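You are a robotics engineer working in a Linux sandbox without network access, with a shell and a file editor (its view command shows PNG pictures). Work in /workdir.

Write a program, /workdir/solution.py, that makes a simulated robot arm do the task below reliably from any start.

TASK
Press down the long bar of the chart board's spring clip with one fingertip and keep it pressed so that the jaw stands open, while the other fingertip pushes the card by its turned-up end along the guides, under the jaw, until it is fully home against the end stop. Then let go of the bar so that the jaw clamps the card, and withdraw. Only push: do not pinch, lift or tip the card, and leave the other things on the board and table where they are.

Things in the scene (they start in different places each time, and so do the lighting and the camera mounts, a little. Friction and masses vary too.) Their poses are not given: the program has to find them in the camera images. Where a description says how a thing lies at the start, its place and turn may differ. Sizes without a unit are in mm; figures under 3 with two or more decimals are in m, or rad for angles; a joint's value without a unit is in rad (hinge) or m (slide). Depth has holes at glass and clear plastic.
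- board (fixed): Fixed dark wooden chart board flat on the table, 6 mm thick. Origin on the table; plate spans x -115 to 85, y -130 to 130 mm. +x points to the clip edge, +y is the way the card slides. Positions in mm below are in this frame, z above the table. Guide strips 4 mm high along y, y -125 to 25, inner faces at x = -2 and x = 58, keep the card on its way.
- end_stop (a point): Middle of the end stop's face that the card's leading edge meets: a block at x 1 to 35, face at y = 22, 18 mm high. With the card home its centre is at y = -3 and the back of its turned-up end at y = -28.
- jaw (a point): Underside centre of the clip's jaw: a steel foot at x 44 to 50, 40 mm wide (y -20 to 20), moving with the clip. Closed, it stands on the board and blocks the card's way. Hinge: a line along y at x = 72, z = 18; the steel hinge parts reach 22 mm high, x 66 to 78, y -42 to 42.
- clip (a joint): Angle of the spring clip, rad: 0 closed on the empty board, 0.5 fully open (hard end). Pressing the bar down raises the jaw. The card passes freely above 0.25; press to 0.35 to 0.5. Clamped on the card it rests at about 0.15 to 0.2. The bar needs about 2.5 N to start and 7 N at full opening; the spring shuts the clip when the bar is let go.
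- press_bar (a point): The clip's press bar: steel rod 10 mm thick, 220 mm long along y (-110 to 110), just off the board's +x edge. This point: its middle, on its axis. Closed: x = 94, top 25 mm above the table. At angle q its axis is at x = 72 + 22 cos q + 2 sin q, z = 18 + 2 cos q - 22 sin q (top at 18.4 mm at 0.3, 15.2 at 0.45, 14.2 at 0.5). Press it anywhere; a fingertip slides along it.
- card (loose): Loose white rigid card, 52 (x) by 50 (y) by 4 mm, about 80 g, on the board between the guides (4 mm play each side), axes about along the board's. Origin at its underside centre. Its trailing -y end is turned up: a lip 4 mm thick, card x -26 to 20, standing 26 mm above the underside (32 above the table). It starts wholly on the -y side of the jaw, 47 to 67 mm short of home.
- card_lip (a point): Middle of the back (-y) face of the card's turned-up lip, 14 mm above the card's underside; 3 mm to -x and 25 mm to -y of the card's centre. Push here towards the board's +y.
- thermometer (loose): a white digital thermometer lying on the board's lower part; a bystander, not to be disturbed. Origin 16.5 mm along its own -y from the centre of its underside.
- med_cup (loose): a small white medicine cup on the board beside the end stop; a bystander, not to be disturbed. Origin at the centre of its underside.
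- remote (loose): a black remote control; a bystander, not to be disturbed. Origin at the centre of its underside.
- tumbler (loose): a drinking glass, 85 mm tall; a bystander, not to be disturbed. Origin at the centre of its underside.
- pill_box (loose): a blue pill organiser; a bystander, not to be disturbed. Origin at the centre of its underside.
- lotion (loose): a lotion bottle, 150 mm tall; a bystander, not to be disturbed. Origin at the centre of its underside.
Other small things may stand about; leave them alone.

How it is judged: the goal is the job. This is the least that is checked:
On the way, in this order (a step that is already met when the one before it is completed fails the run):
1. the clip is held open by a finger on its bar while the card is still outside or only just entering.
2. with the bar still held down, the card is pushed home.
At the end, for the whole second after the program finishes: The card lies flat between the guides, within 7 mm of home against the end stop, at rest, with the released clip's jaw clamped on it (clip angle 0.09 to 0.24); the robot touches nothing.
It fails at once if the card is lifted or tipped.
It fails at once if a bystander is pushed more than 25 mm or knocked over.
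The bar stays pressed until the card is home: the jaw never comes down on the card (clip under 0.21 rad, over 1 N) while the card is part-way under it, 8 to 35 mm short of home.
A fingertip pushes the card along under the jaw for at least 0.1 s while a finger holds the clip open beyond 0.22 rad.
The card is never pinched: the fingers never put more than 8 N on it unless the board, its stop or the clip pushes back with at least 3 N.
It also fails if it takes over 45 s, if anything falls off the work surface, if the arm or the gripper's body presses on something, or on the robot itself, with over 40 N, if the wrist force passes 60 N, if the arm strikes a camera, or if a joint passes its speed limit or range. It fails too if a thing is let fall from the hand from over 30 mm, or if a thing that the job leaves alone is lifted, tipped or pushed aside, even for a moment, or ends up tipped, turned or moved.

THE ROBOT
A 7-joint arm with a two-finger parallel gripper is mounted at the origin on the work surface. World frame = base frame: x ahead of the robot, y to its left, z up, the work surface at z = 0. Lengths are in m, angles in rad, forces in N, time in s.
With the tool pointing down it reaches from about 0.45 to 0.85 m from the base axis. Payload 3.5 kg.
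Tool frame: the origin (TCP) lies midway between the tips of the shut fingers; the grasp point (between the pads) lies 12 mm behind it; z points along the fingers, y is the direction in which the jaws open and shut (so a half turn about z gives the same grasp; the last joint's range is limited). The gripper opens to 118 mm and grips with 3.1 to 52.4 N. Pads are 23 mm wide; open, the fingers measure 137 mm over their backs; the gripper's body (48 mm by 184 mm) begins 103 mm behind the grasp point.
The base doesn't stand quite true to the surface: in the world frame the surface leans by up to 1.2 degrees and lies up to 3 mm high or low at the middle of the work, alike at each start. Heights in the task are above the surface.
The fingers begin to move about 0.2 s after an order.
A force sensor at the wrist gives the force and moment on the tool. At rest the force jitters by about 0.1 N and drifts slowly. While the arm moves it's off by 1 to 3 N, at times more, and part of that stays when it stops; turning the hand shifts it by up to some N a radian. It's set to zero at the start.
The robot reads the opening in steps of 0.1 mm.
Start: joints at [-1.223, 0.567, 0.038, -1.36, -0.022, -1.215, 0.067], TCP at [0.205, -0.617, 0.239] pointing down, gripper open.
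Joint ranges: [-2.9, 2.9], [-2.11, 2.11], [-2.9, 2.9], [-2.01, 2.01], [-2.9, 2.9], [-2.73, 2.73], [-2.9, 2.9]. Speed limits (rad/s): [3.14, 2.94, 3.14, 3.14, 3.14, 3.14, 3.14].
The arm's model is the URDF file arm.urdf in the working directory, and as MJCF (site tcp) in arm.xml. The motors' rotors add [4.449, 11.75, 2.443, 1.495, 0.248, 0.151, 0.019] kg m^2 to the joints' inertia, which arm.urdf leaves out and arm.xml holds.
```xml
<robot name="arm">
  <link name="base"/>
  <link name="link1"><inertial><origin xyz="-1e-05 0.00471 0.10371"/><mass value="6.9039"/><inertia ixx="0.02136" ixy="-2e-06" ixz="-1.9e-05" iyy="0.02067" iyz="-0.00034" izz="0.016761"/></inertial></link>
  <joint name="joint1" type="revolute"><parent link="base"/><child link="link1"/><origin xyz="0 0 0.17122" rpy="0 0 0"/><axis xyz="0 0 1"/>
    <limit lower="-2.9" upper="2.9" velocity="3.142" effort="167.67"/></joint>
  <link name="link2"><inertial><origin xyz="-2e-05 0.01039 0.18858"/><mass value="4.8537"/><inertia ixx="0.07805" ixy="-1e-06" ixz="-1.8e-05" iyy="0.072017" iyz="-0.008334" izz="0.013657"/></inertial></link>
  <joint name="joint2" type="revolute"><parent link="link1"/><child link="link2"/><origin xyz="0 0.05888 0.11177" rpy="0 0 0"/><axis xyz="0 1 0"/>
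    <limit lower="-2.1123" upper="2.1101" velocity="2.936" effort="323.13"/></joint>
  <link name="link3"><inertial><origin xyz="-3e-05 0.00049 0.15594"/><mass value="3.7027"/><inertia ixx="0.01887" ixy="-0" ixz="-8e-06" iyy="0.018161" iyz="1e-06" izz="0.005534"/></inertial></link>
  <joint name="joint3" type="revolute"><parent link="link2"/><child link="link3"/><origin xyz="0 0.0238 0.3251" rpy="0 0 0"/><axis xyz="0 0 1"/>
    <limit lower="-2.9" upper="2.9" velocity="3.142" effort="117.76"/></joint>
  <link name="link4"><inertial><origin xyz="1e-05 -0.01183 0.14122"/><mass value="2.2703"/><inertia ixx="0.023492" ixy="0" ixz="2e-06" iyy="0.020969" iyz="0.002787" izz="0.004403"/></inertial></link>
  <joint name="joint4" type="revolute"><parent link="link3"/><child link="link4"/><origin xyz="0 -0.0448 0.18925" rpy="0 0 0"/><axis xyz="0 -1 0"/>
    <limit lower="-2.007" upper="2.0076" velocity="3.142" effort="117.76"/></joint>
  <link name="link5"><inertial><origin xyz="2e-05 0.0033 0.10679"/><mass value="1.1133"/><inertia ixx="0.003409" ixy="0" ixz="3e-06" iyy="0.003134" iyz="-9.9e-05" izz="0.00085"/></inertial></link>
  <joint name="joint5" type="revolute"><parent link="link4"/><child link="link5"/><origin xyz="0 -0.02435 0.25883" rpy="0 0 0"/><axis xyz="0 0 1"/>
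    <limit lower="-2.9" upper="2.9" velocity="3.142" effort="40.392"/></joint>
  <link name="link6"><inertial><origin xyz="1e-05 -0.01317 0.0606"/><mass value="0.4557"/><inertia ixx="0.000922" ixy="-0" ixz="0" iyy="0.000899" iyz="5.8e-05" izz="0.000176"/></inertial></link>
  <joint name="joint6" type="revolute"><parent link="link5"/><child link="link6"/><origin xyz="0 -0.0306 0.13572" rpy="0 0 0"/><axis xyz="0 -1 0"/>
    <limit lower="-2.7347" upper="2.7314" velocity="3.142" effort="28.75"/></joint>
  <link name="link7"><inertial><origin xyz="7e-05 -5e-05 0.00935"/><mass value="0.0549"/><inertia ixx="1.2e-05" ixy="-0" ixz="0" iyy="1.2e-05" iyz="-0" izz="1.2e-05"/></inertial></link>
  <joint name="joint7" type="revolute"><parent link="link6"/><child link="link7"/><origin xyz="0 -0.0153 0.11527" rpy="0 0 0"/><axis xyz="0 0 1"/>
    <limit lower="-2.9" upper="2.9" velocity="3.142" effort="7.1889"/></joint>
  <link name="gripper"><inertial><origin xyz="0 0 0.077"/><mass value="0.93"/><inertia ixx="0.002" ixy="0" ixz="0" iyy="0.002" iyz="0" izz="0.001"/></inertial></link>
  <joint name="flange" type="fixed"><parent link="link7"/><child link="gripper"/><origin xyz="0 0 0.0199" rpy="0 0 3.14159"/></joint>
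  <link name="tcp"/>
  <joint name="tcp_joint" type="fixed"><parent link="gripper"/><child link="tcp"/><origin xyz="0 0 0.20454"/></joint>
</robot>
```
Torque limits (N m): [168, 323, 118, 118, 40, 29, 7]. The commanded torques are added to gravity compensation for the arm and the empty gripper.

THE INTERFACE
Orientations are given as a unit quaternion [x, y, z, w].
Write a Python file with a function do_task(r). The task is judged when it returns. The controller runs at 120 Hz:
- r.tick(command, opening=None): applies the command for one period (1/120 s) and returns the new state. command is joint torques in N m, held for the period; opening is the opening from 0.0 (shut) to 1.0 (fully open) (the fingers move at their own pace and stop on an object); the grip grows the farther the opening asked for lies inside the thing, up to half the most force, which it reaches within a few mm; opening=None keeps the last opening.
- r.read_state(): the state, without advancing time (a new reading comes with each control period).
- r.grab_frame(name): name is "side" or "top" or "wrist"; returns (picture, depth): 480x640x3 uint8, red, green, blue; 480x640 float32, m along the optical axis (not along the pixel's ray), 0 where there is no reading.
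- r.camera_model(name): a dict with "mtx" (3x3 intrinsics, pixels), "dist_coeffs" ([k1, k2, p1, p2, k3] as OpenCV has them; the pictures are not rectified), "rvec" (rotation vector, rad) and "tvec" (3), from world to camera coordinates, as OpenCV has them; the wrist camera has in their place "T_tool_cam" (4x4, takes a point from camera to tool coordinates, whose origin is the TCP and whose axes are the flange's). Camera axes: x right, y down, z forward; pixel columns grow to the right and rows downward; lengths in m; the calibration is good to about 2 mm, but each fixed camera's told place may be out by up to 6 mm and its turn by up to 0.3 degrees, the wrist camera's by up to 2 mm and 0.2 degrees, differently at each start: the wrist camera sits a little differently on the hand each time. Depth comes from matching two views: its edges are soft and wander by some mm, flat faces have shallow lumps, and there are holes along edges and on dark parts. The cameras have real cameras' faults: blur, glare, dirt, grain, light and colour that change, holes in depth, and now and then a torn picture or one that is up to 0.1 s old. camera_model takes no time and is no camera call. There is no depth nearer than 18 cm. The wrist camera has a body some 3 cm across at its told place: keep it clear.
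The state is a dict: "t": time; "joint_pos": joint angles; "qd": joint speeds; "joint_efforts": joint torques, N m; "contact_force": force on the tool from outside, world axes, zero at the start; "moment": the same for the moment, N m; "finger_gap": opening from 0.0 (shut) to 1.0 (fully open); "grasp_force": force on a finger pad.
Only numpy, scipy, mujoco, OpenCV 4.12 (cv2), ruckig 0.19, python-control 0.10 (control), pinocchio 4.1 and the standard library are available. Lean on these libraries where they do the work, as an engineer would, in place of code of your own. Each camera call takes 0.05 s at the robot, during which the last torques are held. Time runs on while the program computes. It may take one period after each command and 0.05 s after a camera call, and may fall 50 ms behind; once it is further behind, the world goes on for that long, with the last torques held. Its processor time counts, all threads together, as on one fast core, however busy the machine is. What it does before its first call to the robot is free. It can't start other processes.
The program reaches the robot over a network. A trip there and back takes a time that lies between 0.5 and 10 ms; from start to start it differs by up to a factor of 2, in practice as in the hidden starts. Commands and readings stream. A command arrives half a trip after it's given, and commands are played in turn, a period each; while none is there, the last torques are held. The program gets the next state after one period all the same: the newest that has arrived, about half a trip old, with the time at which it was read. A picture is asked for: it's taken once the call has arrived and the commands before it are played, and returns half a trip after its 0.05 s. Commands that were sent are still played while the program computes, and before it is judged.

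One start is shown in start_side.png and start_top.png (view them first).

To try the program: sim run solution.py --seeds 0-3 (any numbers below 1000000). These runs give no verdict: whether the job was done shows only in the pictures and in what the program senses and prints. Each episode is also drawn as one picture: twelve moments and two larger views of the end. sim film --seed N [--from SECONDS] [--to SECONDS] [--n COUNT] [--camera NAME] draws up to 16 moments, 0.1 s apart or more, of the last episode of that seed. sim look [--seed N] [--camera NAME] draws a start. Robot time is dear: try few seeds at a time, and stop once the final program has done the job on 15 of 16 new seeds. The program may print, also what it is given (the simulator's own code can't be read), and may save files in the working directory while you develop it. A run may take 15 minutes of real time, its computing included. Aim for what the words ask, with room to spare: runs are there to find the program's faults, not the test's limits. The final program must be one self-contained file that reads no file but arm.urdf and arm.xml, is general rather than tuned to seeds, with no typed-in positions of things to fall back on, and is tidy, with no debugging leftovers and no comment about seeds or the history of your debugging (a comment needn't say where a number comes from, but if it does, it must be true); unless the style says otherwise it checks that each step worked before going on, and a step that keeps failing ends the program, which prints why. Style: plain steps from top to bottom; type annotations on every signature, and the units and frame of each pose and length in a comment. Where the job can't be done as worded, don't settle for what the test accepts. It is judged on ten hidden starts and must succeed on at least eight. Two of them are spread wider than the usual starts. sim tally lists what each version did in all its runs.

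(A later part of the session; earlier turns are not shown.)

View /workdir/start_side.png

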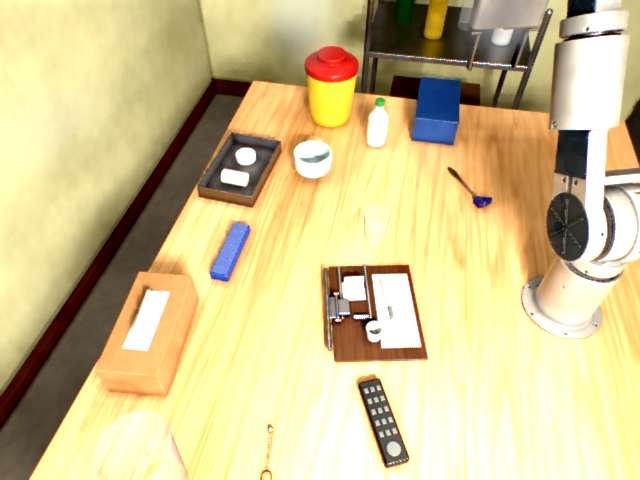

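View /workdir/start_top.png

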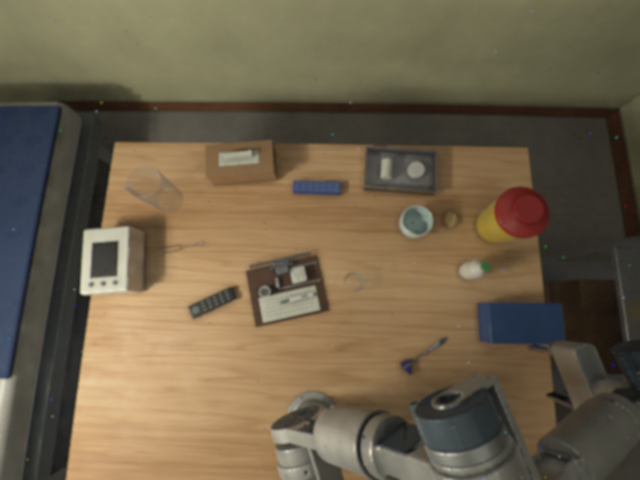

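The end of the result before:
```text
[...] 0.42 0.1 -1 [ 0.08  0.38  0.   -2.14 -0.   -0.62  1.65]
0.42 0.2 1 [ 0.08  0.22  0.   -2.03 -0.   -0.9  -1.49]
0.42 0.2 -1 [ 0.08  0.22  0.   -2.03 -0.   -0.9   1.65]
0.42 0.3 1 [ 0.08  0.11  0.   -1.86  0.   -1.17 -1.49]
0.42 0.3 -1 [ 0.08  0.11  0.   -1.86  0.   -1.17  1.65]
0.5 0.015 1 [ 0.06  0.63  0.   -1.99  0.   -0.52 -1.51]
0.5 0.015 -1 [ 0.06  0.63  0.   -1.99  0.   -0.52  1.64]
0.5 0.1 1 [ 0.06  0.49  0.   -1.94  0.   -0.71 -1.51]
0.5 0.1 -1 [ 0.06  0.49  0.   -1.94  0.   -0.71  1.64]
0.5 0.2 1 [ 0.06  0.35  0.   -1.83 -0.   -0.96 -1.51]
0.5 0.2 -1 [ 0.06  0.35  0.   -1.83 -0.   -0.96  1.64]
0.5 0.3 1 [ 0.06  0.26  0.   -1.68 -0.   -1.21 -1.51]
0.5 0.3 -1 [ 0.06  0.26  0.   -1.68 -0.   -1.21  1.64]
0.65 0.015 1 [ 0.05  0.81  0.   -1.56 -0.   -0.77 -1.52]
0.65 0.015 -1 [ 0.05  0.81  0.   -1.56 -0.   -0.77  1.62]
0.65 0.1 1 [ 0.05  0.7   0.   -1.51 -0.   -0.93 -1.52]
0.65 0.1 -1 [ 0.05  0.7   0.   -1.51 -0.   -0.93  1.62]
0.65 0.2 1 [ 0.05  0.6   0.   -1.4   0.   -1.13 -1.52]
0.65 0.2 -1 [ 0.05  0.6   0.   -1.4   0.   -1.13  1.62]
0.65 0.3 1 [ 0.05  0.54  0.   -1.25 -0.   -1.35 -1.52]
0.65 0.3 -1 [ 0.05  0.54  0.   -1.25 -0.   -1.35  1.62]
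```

```bash
cd /workdir; sed 's/-q\[2\]\]/s.sw-q[2]]/' base.py > b2.py; python - <<'E'
from b2 import *
class R:
    def read_state(s):return {'joint_pos':np.array([-1.223, 0.567, 0.038, -1.36, -0.022, -1.215, 0.067])}
A=Arm(R())
for x in(.45,.5):
  for sw in (-1.2,-.8,-.4,0,.4,.8,1.2):
        A.sw=sw;sg=1
        q0=A.q.copy();q0[0]=0;q0[6]=-sg*1.57
        print(x,sw,A.ik(pose(np.array([[0,sg,0],[sg,0,0],[0,0,-1.]]),[x,0,.015]),q0).round(2))
E
sim run ex1.py --seeds 0-1
```

```text
0.45 -1.2 [ 0.68  1.21 -1.2  -1.88  1.31 -1.13 -2.64]
0.45 -0.8 [ 0.56  0.9  -0.8  -1.92  0.96 -0.76 -2.38]
0.45 -0.4 [ 0.35  0.7  -0.4  -2.01  0.51 -0.53 -1.99]
0.45 0 [ 0.07  0.58  0.   -2.13  0.   -0.43 -1.5 ]
0.45 0.4 [-0.24  0.54  0.4  -2.24 -0.48 -0.44 -1.02]
0.45 0.8 [-0.55  0.56  0.8  -2.33 -0.83 -0.55 -0.66]
0.45 1.2 [-0.81  0.69  1.2  -2.39 -1.03 -0.76 -0.4 ]
0.5 -1.2 [ 0.65  1.24 -1.2  -1.75  1.29 -1.16 -2.55]
0.5 -0.8 [ 0.54  0.95 -0.8  -1.79  0.92 -0.82 -2.31]
0.5 -0.4 [ 0.33  0.75 -0.4  -1.88  0.48 -0.61 -1.94]
0.5 0 [ 0.06  0.63  0.   -1.99  0.   -0.52 -1.51]
0.5 0.4 [-0.24  0.59  0.4  -2.11 -0.44 -0.53 -1.08]
0.5 0.8 [-0.53  0.62  0.8  -2.2  -0.78 -0.63 -0.73]
0.5 1.2 [-0.79  0.76  1.2  -2.26 -1.01 -0.86 -0.48]
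seed 0: ran (15.42 s, 0.08 s of it while the program computed)
  peaks (forces smoothed over 0.04 s; joint_speed as a share of its limit): {'wrist_N': 1.17, 'joint_speed': 0.63}
  printed:
    (np.float32(0.60665214), np.float64(0.5200000000000004), np.float64(0.045000000000000595), np.float64(-0.3490658503988659)) 0.25
    [ 0.13  0.42  0.   -1.73 -0.   -1.   -1.09]
    [ 0.06  0.54  0.   -1.77 -0.   -0.83 -1.16]
    [-0.07  0.61  0.   -1.85 -0.   -0.69 -1.29]
    [ 0.13  0.42  0.   -1.73  0.   -1.   -1.09]
    [ 0.13  0.42  0.   -1.73 -0.   -1.    2.05]
    [ 0.02  0.56  0.   -1.8  -0.   -0.78  1.94]
seed 1: ran (15.42 s, 0.08 s of it while the program computed)
  peaks (forces smoothed over 0.04 s; joint_speed as a share of its limit): {'wrist_N': 1.25, 'joint_speed': 0.63}
  printed:
    (np.float32(0.5819627), np.float64(0.6100000000000004), np.float64(0.020000000000000573), np.float64(0.3490658503988659)) 0.25
    [ 0.09  0.57  0.   -1.47  0.   -1.1  -1.83]
    [ 0.06  0.71  0.   -1.43  0.   -1.   -1.86]
    [-0.03  0.83  0.   -1.36 -0.   -0.95 -1.95]
    [ 0.09  0.57  0.   -1.47  0.   -1.1  -1.83]
    [ 0.09  0.57  0.   -1.47  0.   -1.1   1.32]
    [ 0.03  0.74  0.   -1.43 -0.   -0.97  1.26]
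seed 0 drawn, picture: /workdir/pics/film_12_0.png
seed 1 drawn, picture: /workdir/pics/film_12_1.png
2 run
```

```bash
cd /workdir; ls data; python - <<'E'
import pickle,glob,cv2,numpy as np
import matplotlib.pyplot as plt
for k,f in enumerate(sorted(glob.glob('data/ex1_*'))):
    d=pickle.load(open(f,'rb'))
    ims=[v[0][0][...,::-1] for v in d['views']]
    cv2.imwrite(f'm{k}.png',np.vstack([np.hstack(ims[:3]),np.hstack(ims[3:])]))
L=d['log'];fig,ax=plt.subplots(4,1,figsize=(16,14))
ax[0].plot(L[:,0],(L[:,1:8]-L[:,8:15])*1e3);ax[0].legend(range(1,8));ax[1].plot(L[:,0],L[:,15:22]);ax[2].plot(L[:,0],L[:,22:29]);ax[3].plot(L[:,0],L[:,29:32]);plt.tight_layout();plt.savefig('p.png')
E
```

View /workdir/m0.png

View /workdir/m1.png

View /workdir/p.png

```text
ex1_520_45.pkl
ex1_610_20.pkl
fixed_021184.pkl
fixed_024083.pkl
fixed_060221.pkl
fixed_201311.pkl
fixed_249174.pkl
fixed_266663.pkl
fixed_513730.pkl
fixed_609271.pkl
fixed_794375.pkl
fixed_990312.pkl
```

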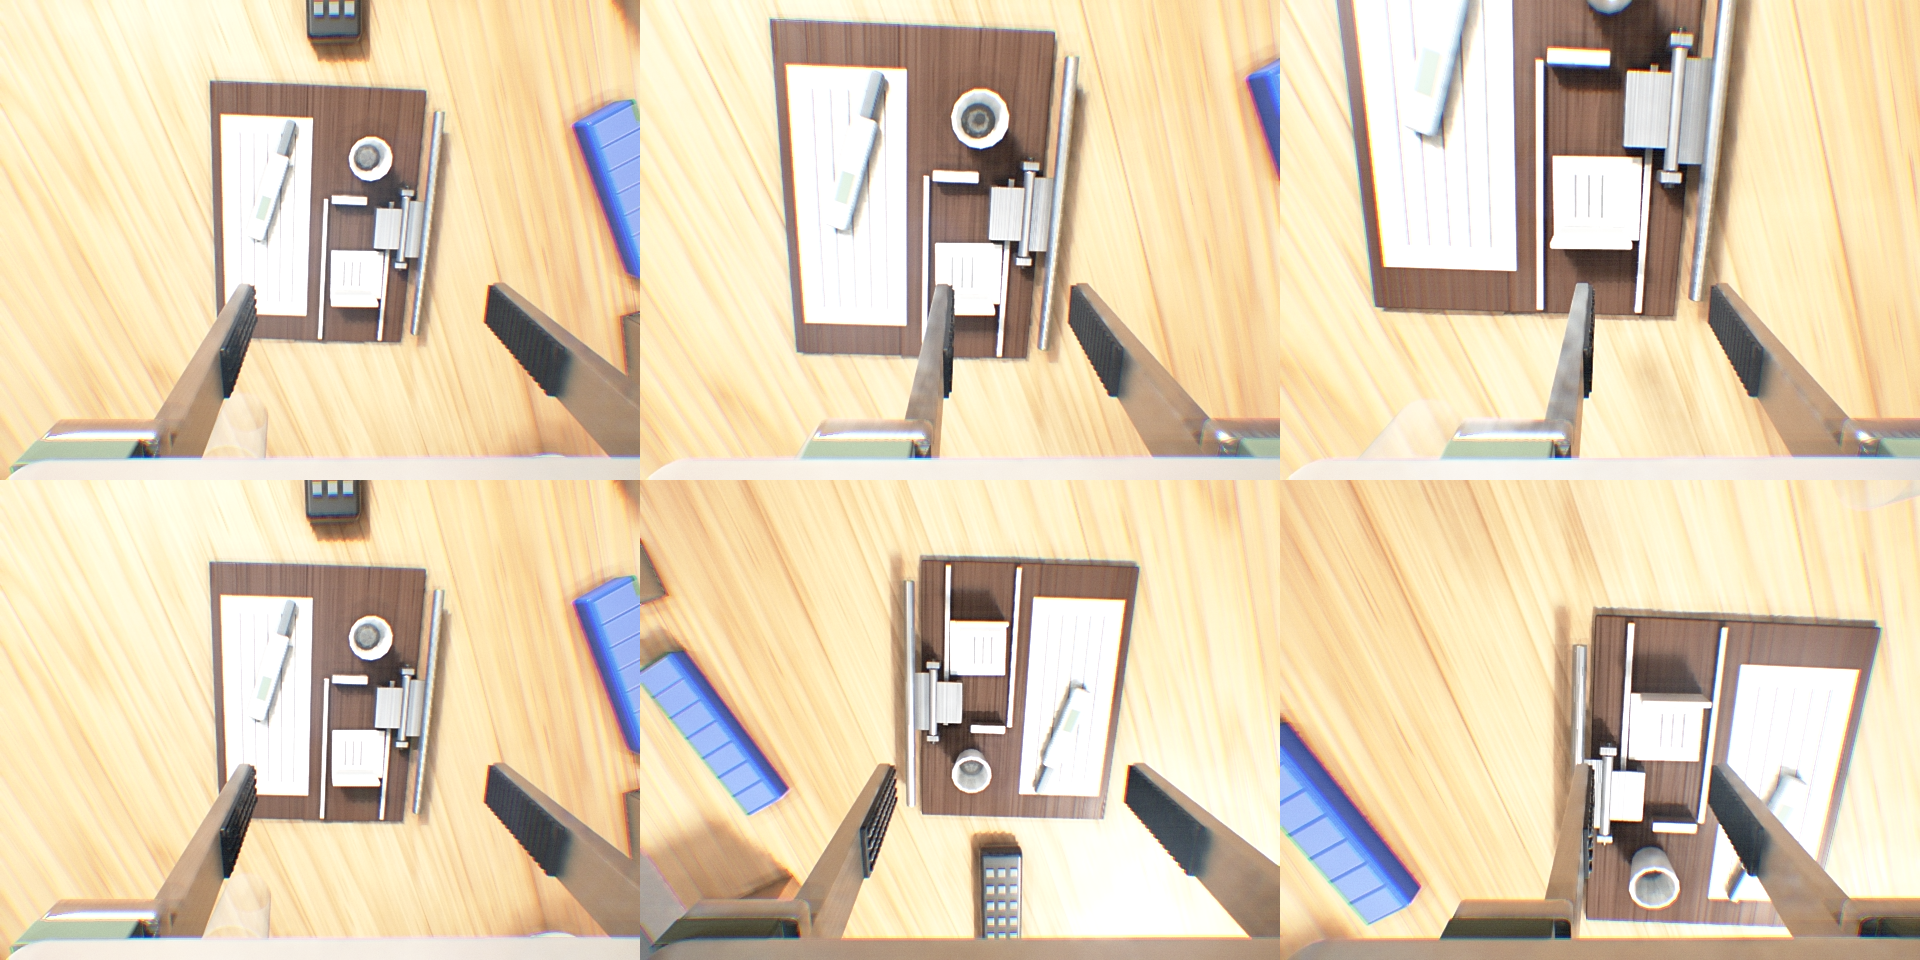

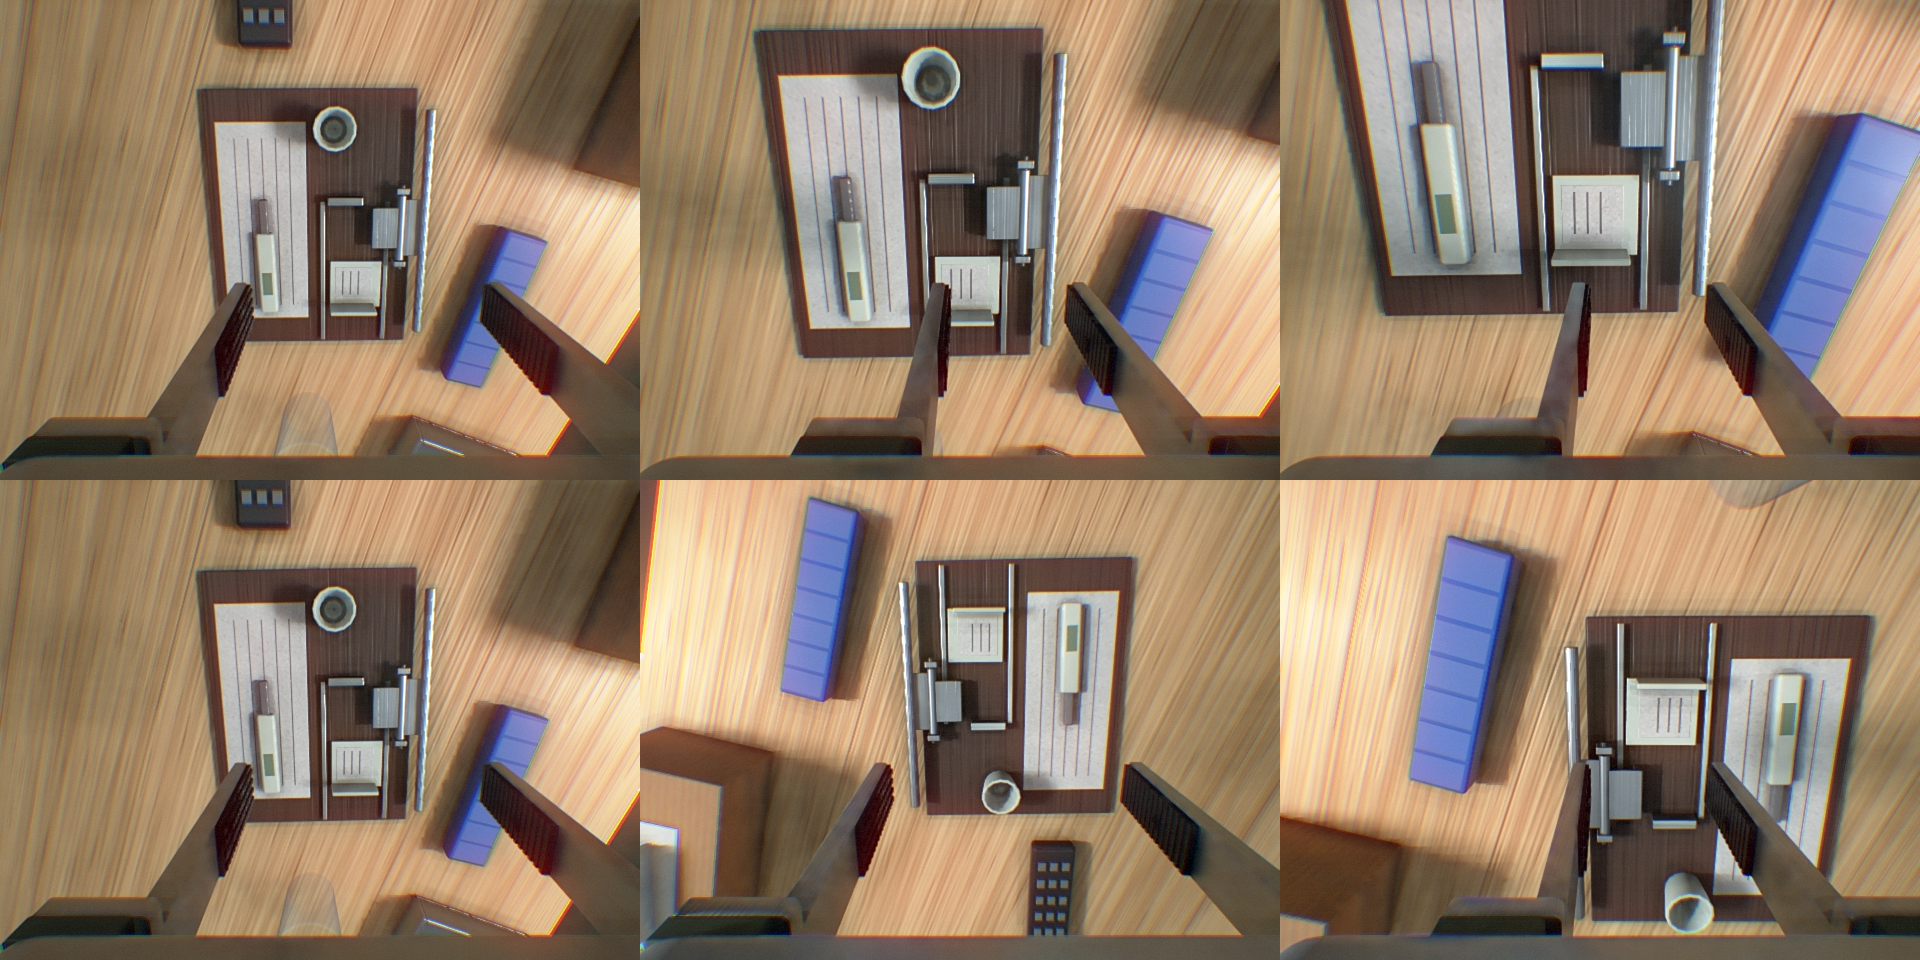

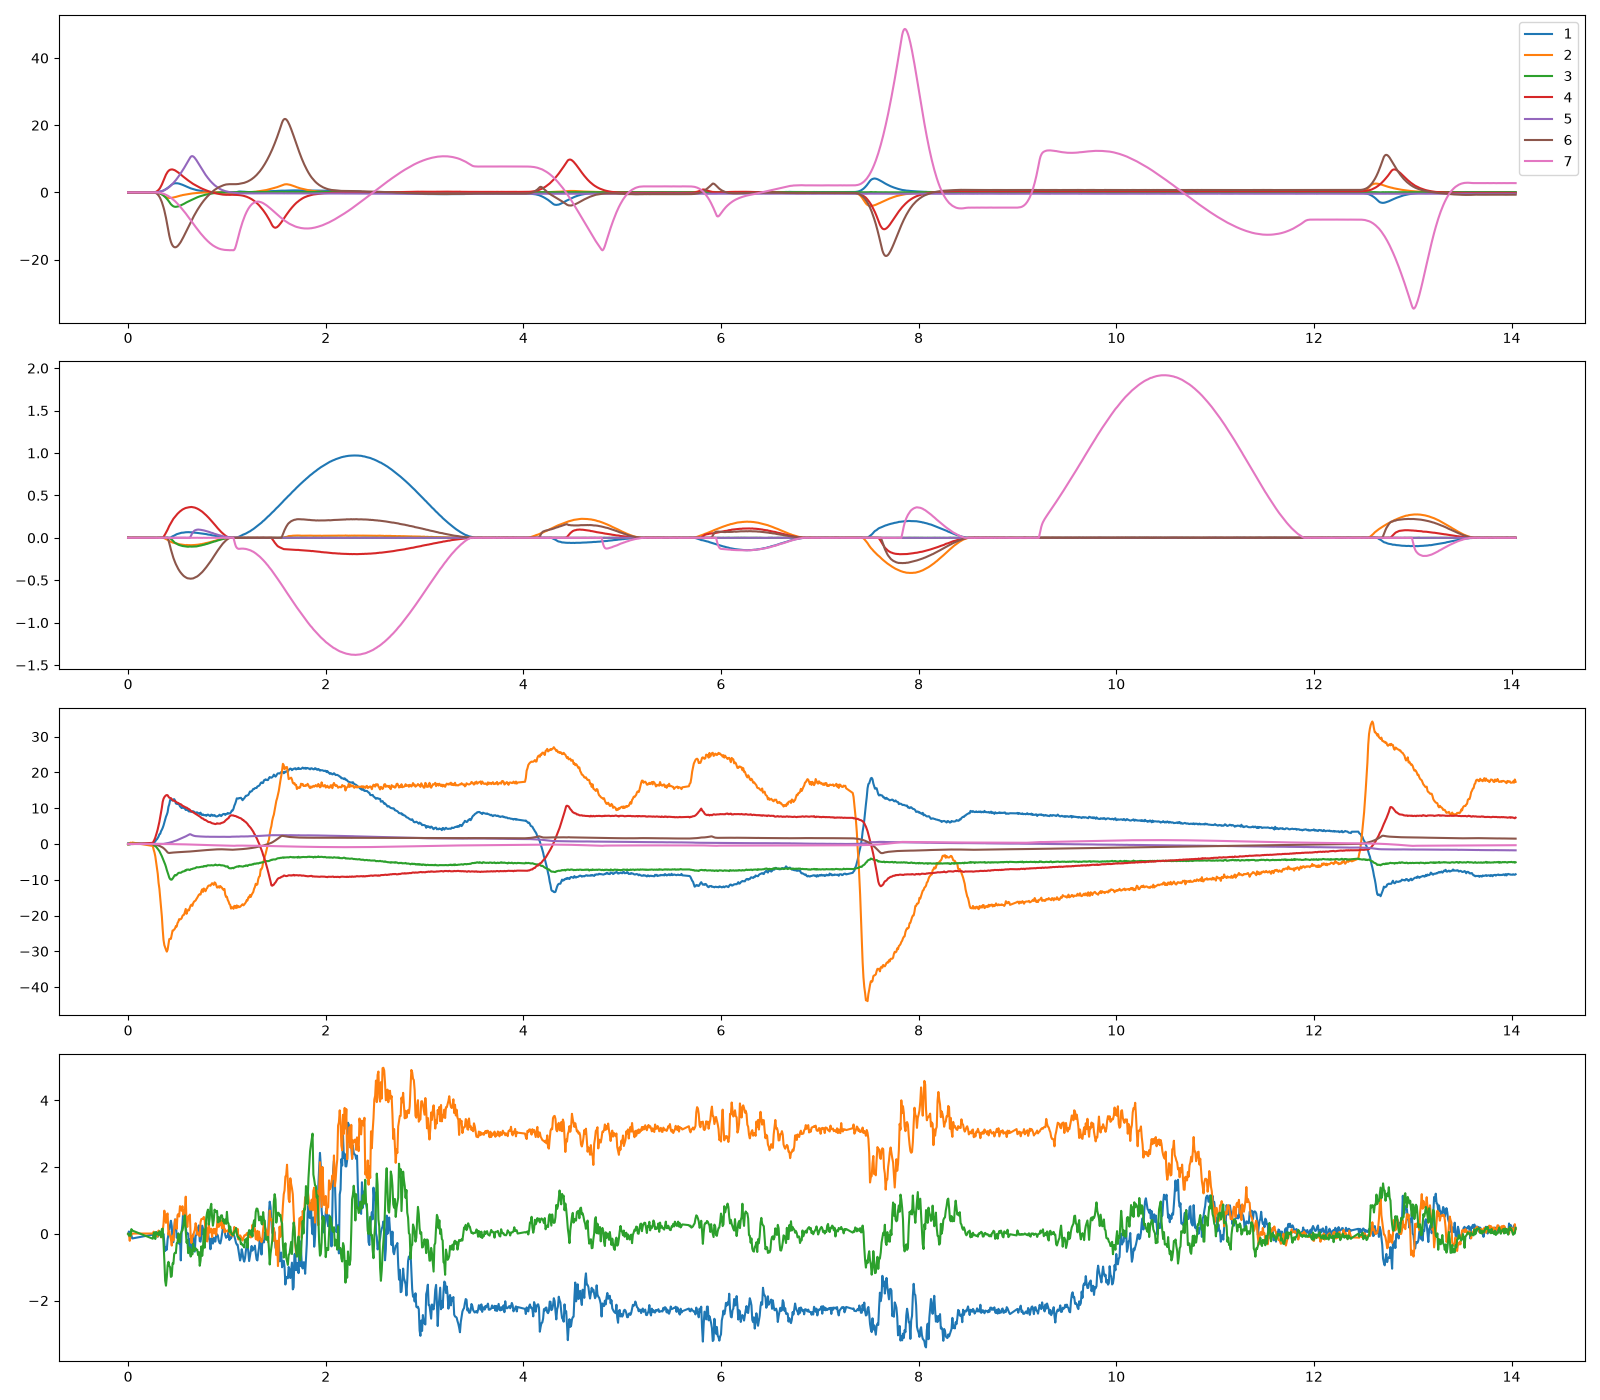

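```bash
cd /workdir; python - <<'E'
import pickle,glob,cv2,numpy as np,mujoco
import matplotlib.pyplot as plt
from scipy.signal import savgol_filter
m=mujoco.MjModel.from_xml_path('arm.xml');m.opt.gravity[:]=0;D=mujoco.MjData(m)
fig,ax=plt.subplots(4,2,figsize=(16,14));ax=ax.ravel()
for k,f in enumerate(sorted(glob.glob('data/ex1_*'))):
    d=pickle.load(open(f,'rb'));L=d['log']
    v=L[:,15:22];a=savgol_filter(v,7,2,deriv=1,delta=1/120,axis=0);F=[]
    for i in range(len(L)):
        D.qpos[:]=L[i,8:15];D.qvel[:]=v[i];D.qacc[:]=a[i];mujoco.mj_inverse(m,D);F.append(L[max(i-2,0),22:29]-D.qfrc_inverse)
    F=np.array(F)
    for j in range(7):ax[j].plot(v[:,j],F[:,j],'.',ms=2);ax[j].set_xlim(-.4,.4);ax[j].grid(True)
    print(np.unique(np.diff(L[:,0]).round(4),return_counts=True), L[-30:,8:15].std(0),L[-30:,15:22].std(0))
    print(d['cam']['T_tool_cam'].round(4),[v[2]['finger_gap'] for v in d['views']])
plt.tight_layout();plt.savefig('p.png')
d=pickle.load(open('data/ex1_520_45.pkl','rb'))
im=d['views'][0][0][0];im2=d['views'][2][0][0]
g=lambda i:(255*(i/255.)**.7).astype('u1')[...,::-1]
cv2.imwrite('m.png',np.vstack([np.hstack([cv2.resize(g(i[270:420,x:x+150]),None,fx=5,fy=5,interpolation=cv2.INTER_CUBIC) for x in xs]) for i,xs in((im,(150,470)),(im2,(230,400)))]))
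fig,ax=plt.subplots(1,2,figsize=(18,7));ax[0].imshow(d['views'][0][0][1],vmin=.33,vmax=.45);ax[1].imshow(d['views'][2][0][1],vmin=.17,vmax=.3);plt.tight_layout();plt.savefig('m1.png')
E
```

View /workdir/p.png

View /workdir/m.png

View /workdir/m1.png

```text
(array([0.0083, 0.0084, 0.0667, 0.075 , 0.2083]), array([1080,  539,    2,    3,    1])) [6.99077496e-06 7.39048998e-06 6.97420362e-06 8.60354937e-06
 7.14918814e-06 7.75112785e-06 5.96363423e-06] [0.00056877 0.00050748 0.00053719 0.00054462 0.00056184 0.00056906
 0.00064851]
[[-1.000e-04 -9.627e-01 -2.705e-01  8.230e-02]
 [ 1.000e+00 -1.000e-04 -0.000e+00 -2.340e-02]
 [ 0.000e+00 -2.705e-01  9.627e-01 -1.837e-01]
 [ 0.000e+00  0.000e+00  0.000e+00  1.000e+00]] [0.9994572591587517, 0.49972862957937586, 0.49972862957937586, 0.9994572591587517, 0.9994572591587517, 0.49972862957937586]
(array([0.0083, 0.0084, 0.0666, 0.0667, 0.075 , 0.2083]), array([1079,  540,    1,    3,    1,    1])) [7.73351323e-06 7.56305929e-06 6.58595337e-06 6.47420371e-06
 6.91961431e-06 8.00120371e-06 7.30439310e-06] [0.00045352 0.00048303 0.00059079 0.00064066 0.0006029  0.00059797
 0.00050736]
[[-1.000e-04 -9.627e-01 -2.705e-01  8.230e-02]
 [ 1.000e+00 -1.000e-04 -0.000e+00 -2.340e-02]
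 [ 0.000e+00 -2.705e-01  9.627e-01 -1.837e-01]
 [ 0.000e+00  0.000e+00  0.000e+00  1.000e+00]] [0.9994572591587517, 0.49972862957937586, 0.49972862957937586, 0.9994572591587517, 0.9994572591587517, 0.49972862957937586]
```

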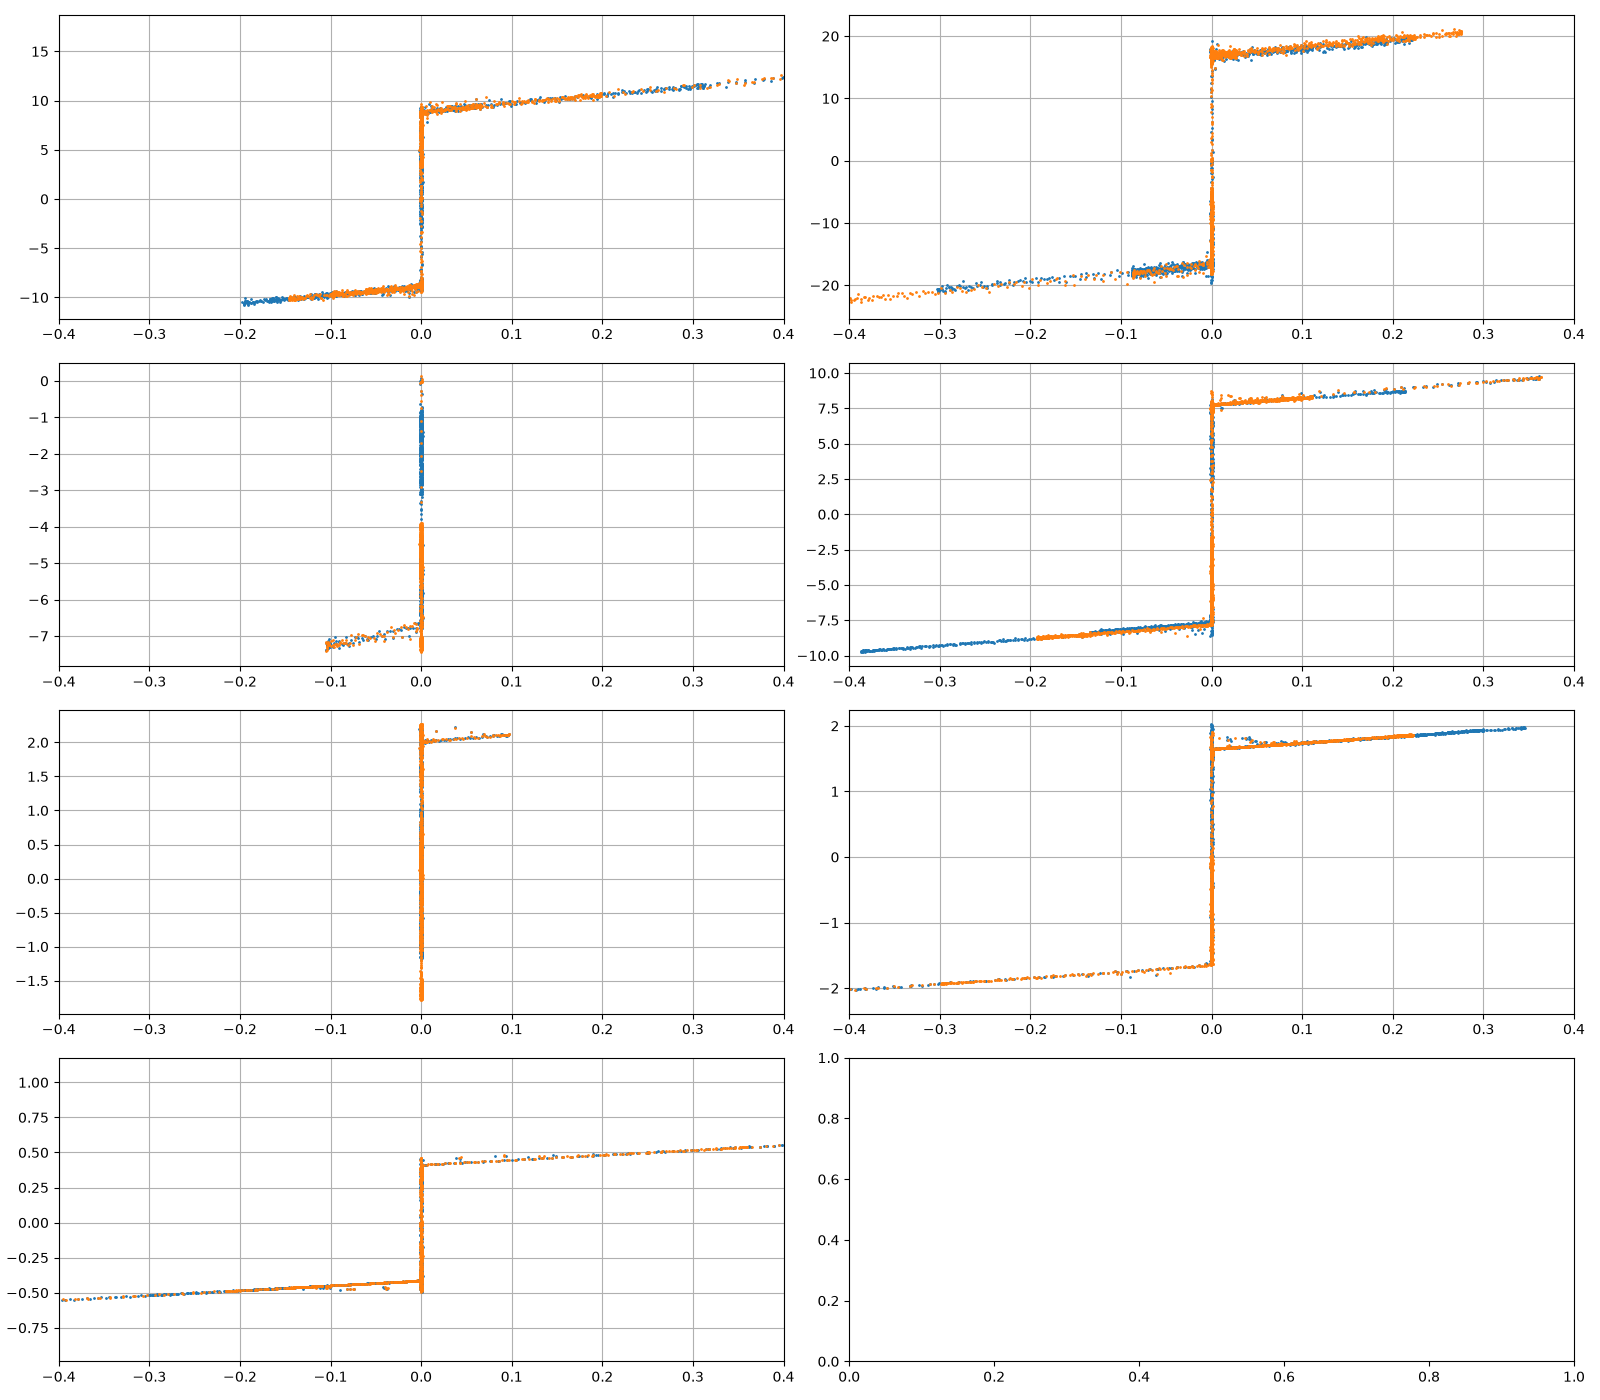

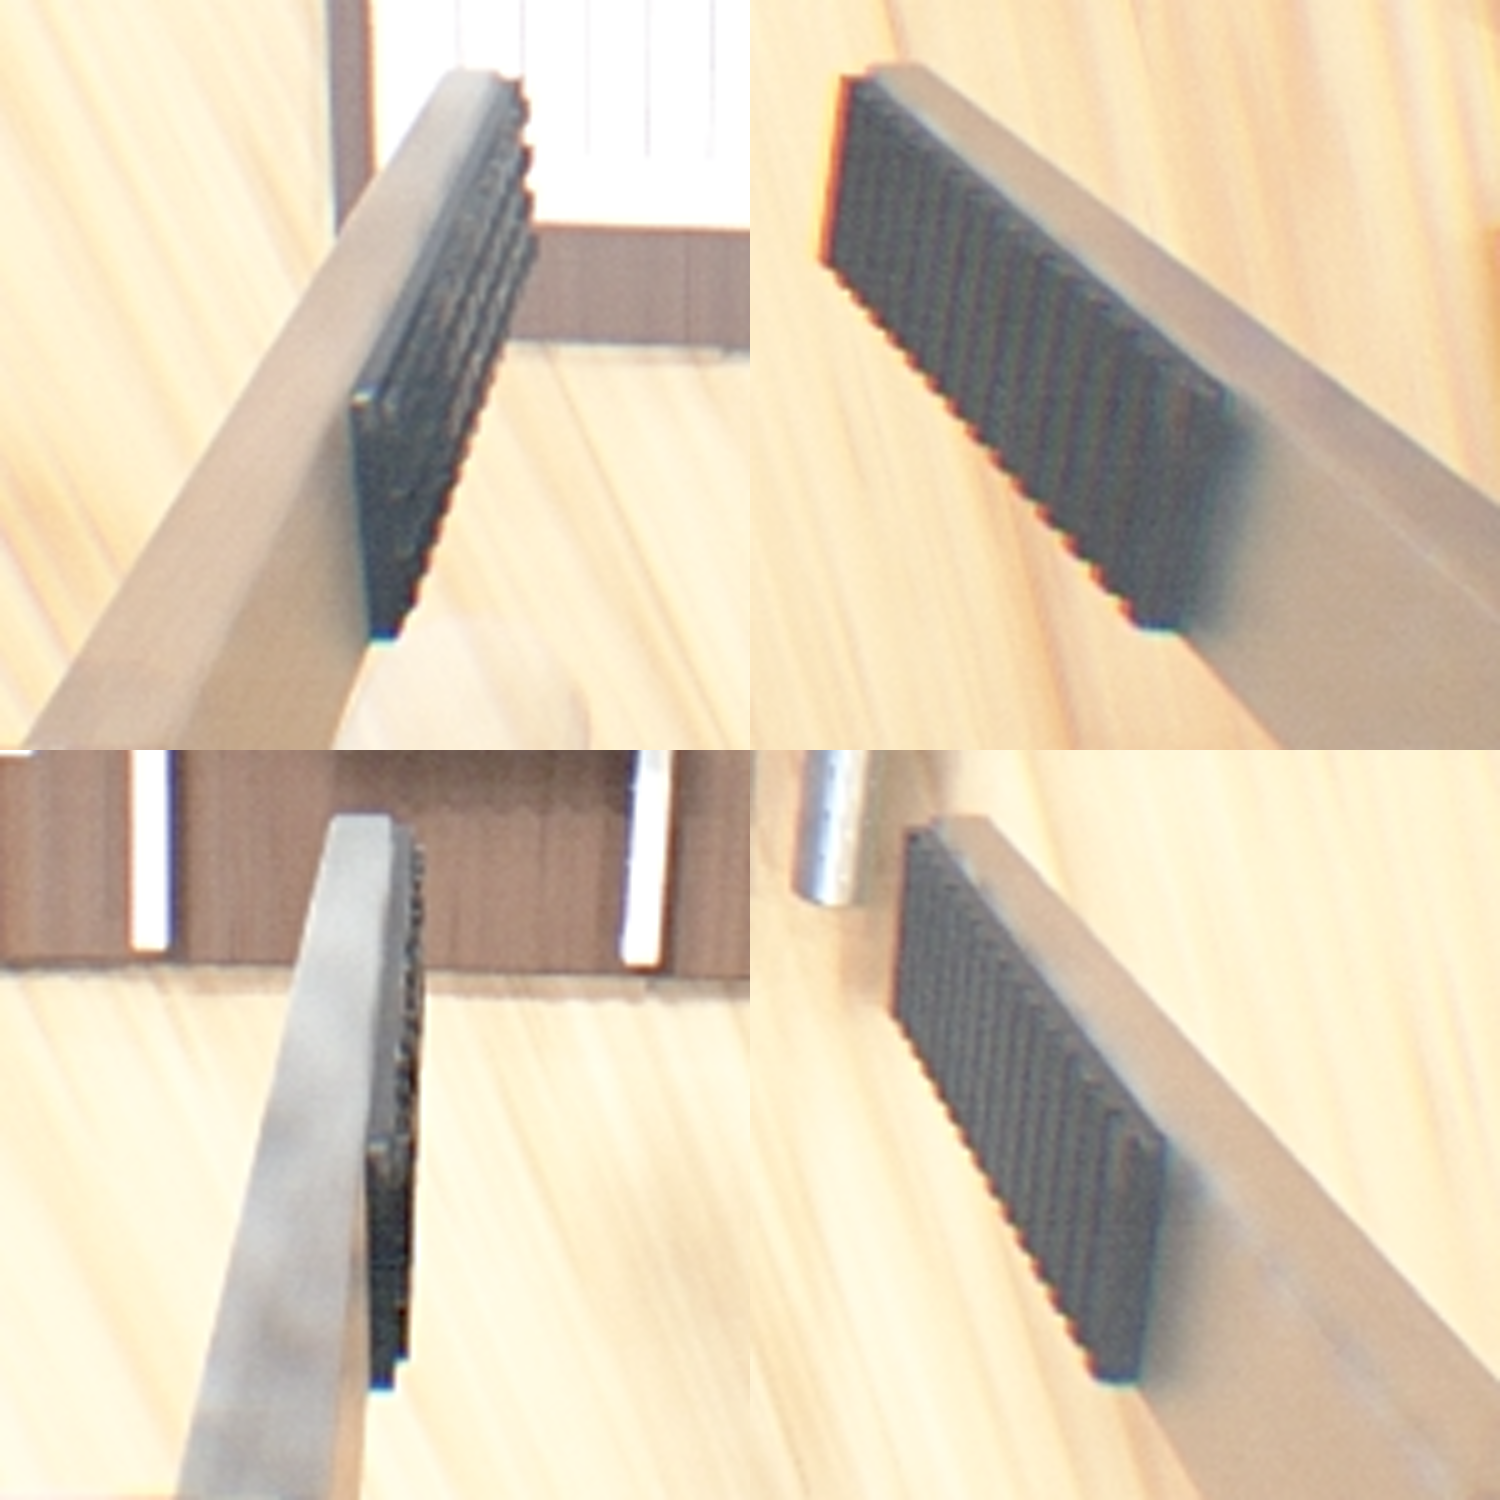

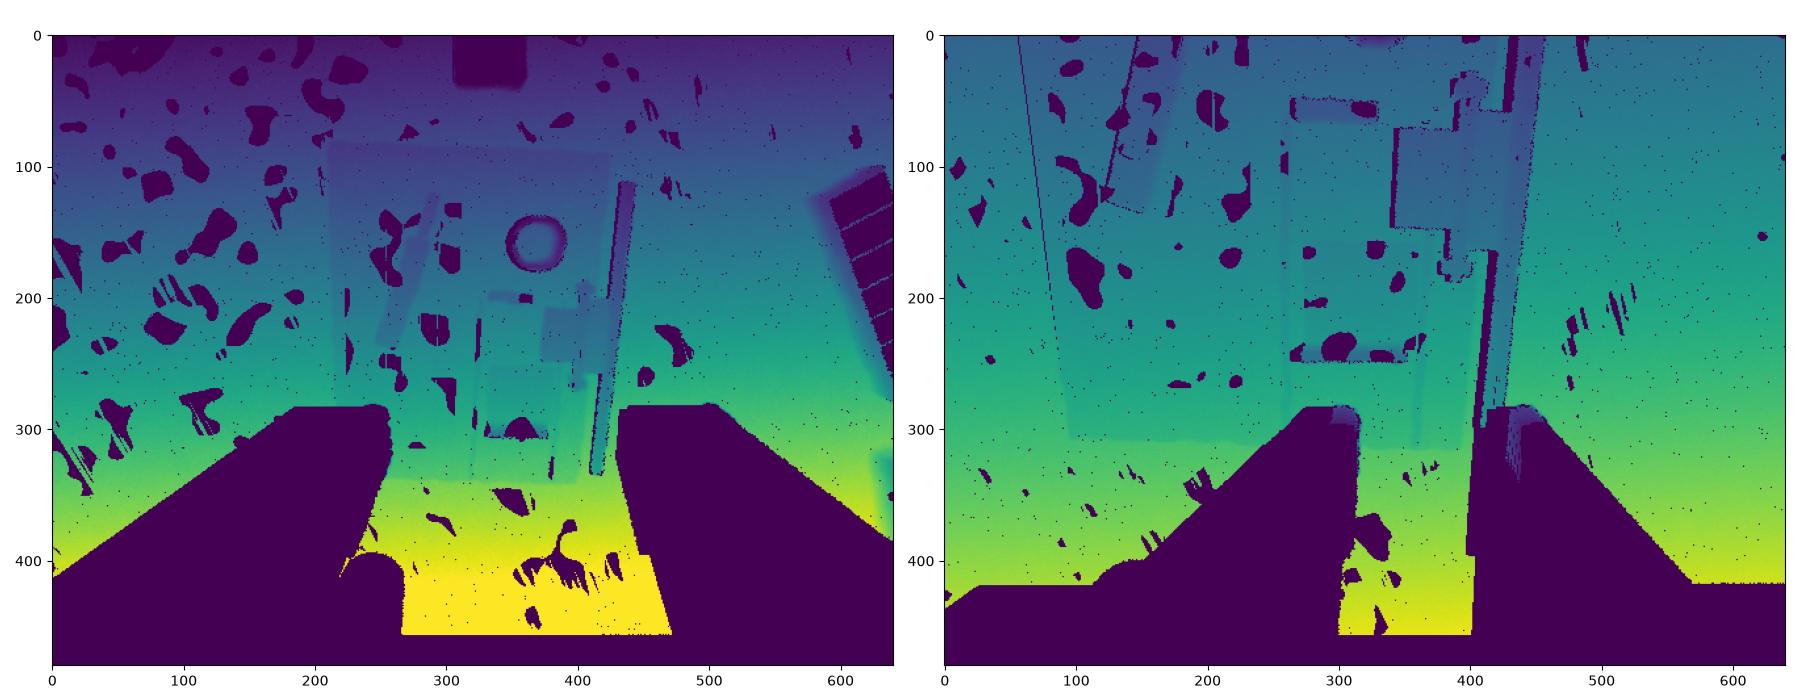

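```bash
cd /workdir; python - <<'E'
import pickle,glob,cv2,numpy as np,mujoco
from scipy.signal import savgol_filter
np.set_printoptions(suppress=True,linewidth=150)
m=mujoco.MjModel.from_xml_path('arm.xml');D=mujoco.MjData(m)
for k,f in enumerate(sorted(glob.glob('data/ex1_*'))):
    d=pickle.load(open(f,'rb'));L=d['log']
    v=L[:,15:22];a=savgol_filter(v,7,2,deriv=1,delta=1/120,axis=0);F=[];G=[]
    for i in range(len(L)):
        D.qpos[:]=L[i,8:15];D.qvel[:]=v[i];D.qacc[:]=a[i];mujoco.mj_inverse(m,D);F.append(L[i,36:43]-D.qfrc_inverse)
        D.qvel[:]=0;D.qacc[:]=0;mujoco.mj_inverse(m,D);G.append(L[i,36:43]-D.qfrc_inverse)
    F=np.array(F);G=np.array(G)
    print('lag',[round(np.median(abs(G[10:,1]-np.roll(L[:,23],s)[10:])),3) for s in range(6)])
    print([round(np.sqrt(np.mean((G[10:,3]-np.roll(L[:,25],s)[10:])**2)),3) for s in range(6)])
    for j in range(7):
        s=abs(v[:,j])>.02
        if s.sum()>10:print(j,np.linalg.lstsq(np.c_[np.sign(v[s,j]),v[s,j]],F[s,j],rcond=None)[0].round(2))
d=pickle.load(open('data/ex1_520_45.pkl','rb'));c=d['cam'];T=c['T_tool_cam']
def hit(uv,ax,val):
    r=T[:3,:3]@np.r_[cv2.undistortPoints(np.array([[uv]],float),c['mtx'],c['dist_coeffs'])[0,0],1]
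    return ((T[:3,3]+r*(val-T[ax,3])/r[ax])*1e3).round(1)
R=lambda u,v:(470+(u-750)/5-.4,270+v/5-.4)
for p in[(842,75),(822,262),(1205,400),(1140,630)]:print(hit(R(*p),1,.059))
for p in[(842,75),(875,65),(920,65)]:print(hit(R(*p),2,0))
for p in[(522,78),(495,68),(450,68)]:print(hit((150+p[0]/5-.4,270+p[1]/5-.4),2,0))
for p in[(1260,385),(1500,610)]:print(hit(R(*p),1,.062))
E
```

```text
lag [np.float64(0.594), np.float64(0.532), np.float64(0.537), np.float64(0.568), np.float64(0.618), np.float64(0.658)]
[np.float64(0.41), np.float64(0.269), np.float64(0.192), np.float64(0.272), np.float64(0.414), np.float64(0.573)]
0 [9.   8.25]
1 [16.75 12.58]
2 [6.54 4.54]
3 [7.55 5.33]
4 [2.08 0.5 ]
5 [1.7  0.74]
6 [0.42 0.21]
lag [np.float64(0.576), np.float64(0.526), np.float64(0.513), np.float64(0.51), np.float64(0.607), np.float64(0.655)]
[np.float64(0.421), np.float64(0.259), np.float64(0.166), np.float64(0.27), np.float64(0.435), np.float64(0.611)]
0 [9.   8.35]
1 [17.3  12.09]
2 [6.54 4.41]
3 [7.86 4.29]
4 [2.08 0.46]
5 [1.69 0.75]
6 [0.41 0.21]
[10.4 59.  -4.4]
[-9.8 59.  -5.2]
[ 10.8  59.  -66. ]
[ -9.6  59.  -63.8]
[ 8.7 61.   0. ]
[ 9.8 64.3  0. ]
[ 9.8 69.   0. ]
[  8.5 -58.8   0. ]
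[  9.6 -61.5   0. ]
[  9.6 -66.1   0. ]
[ 12.5  62.  -66.9]
[ 11.3  62.  -89.3]
```

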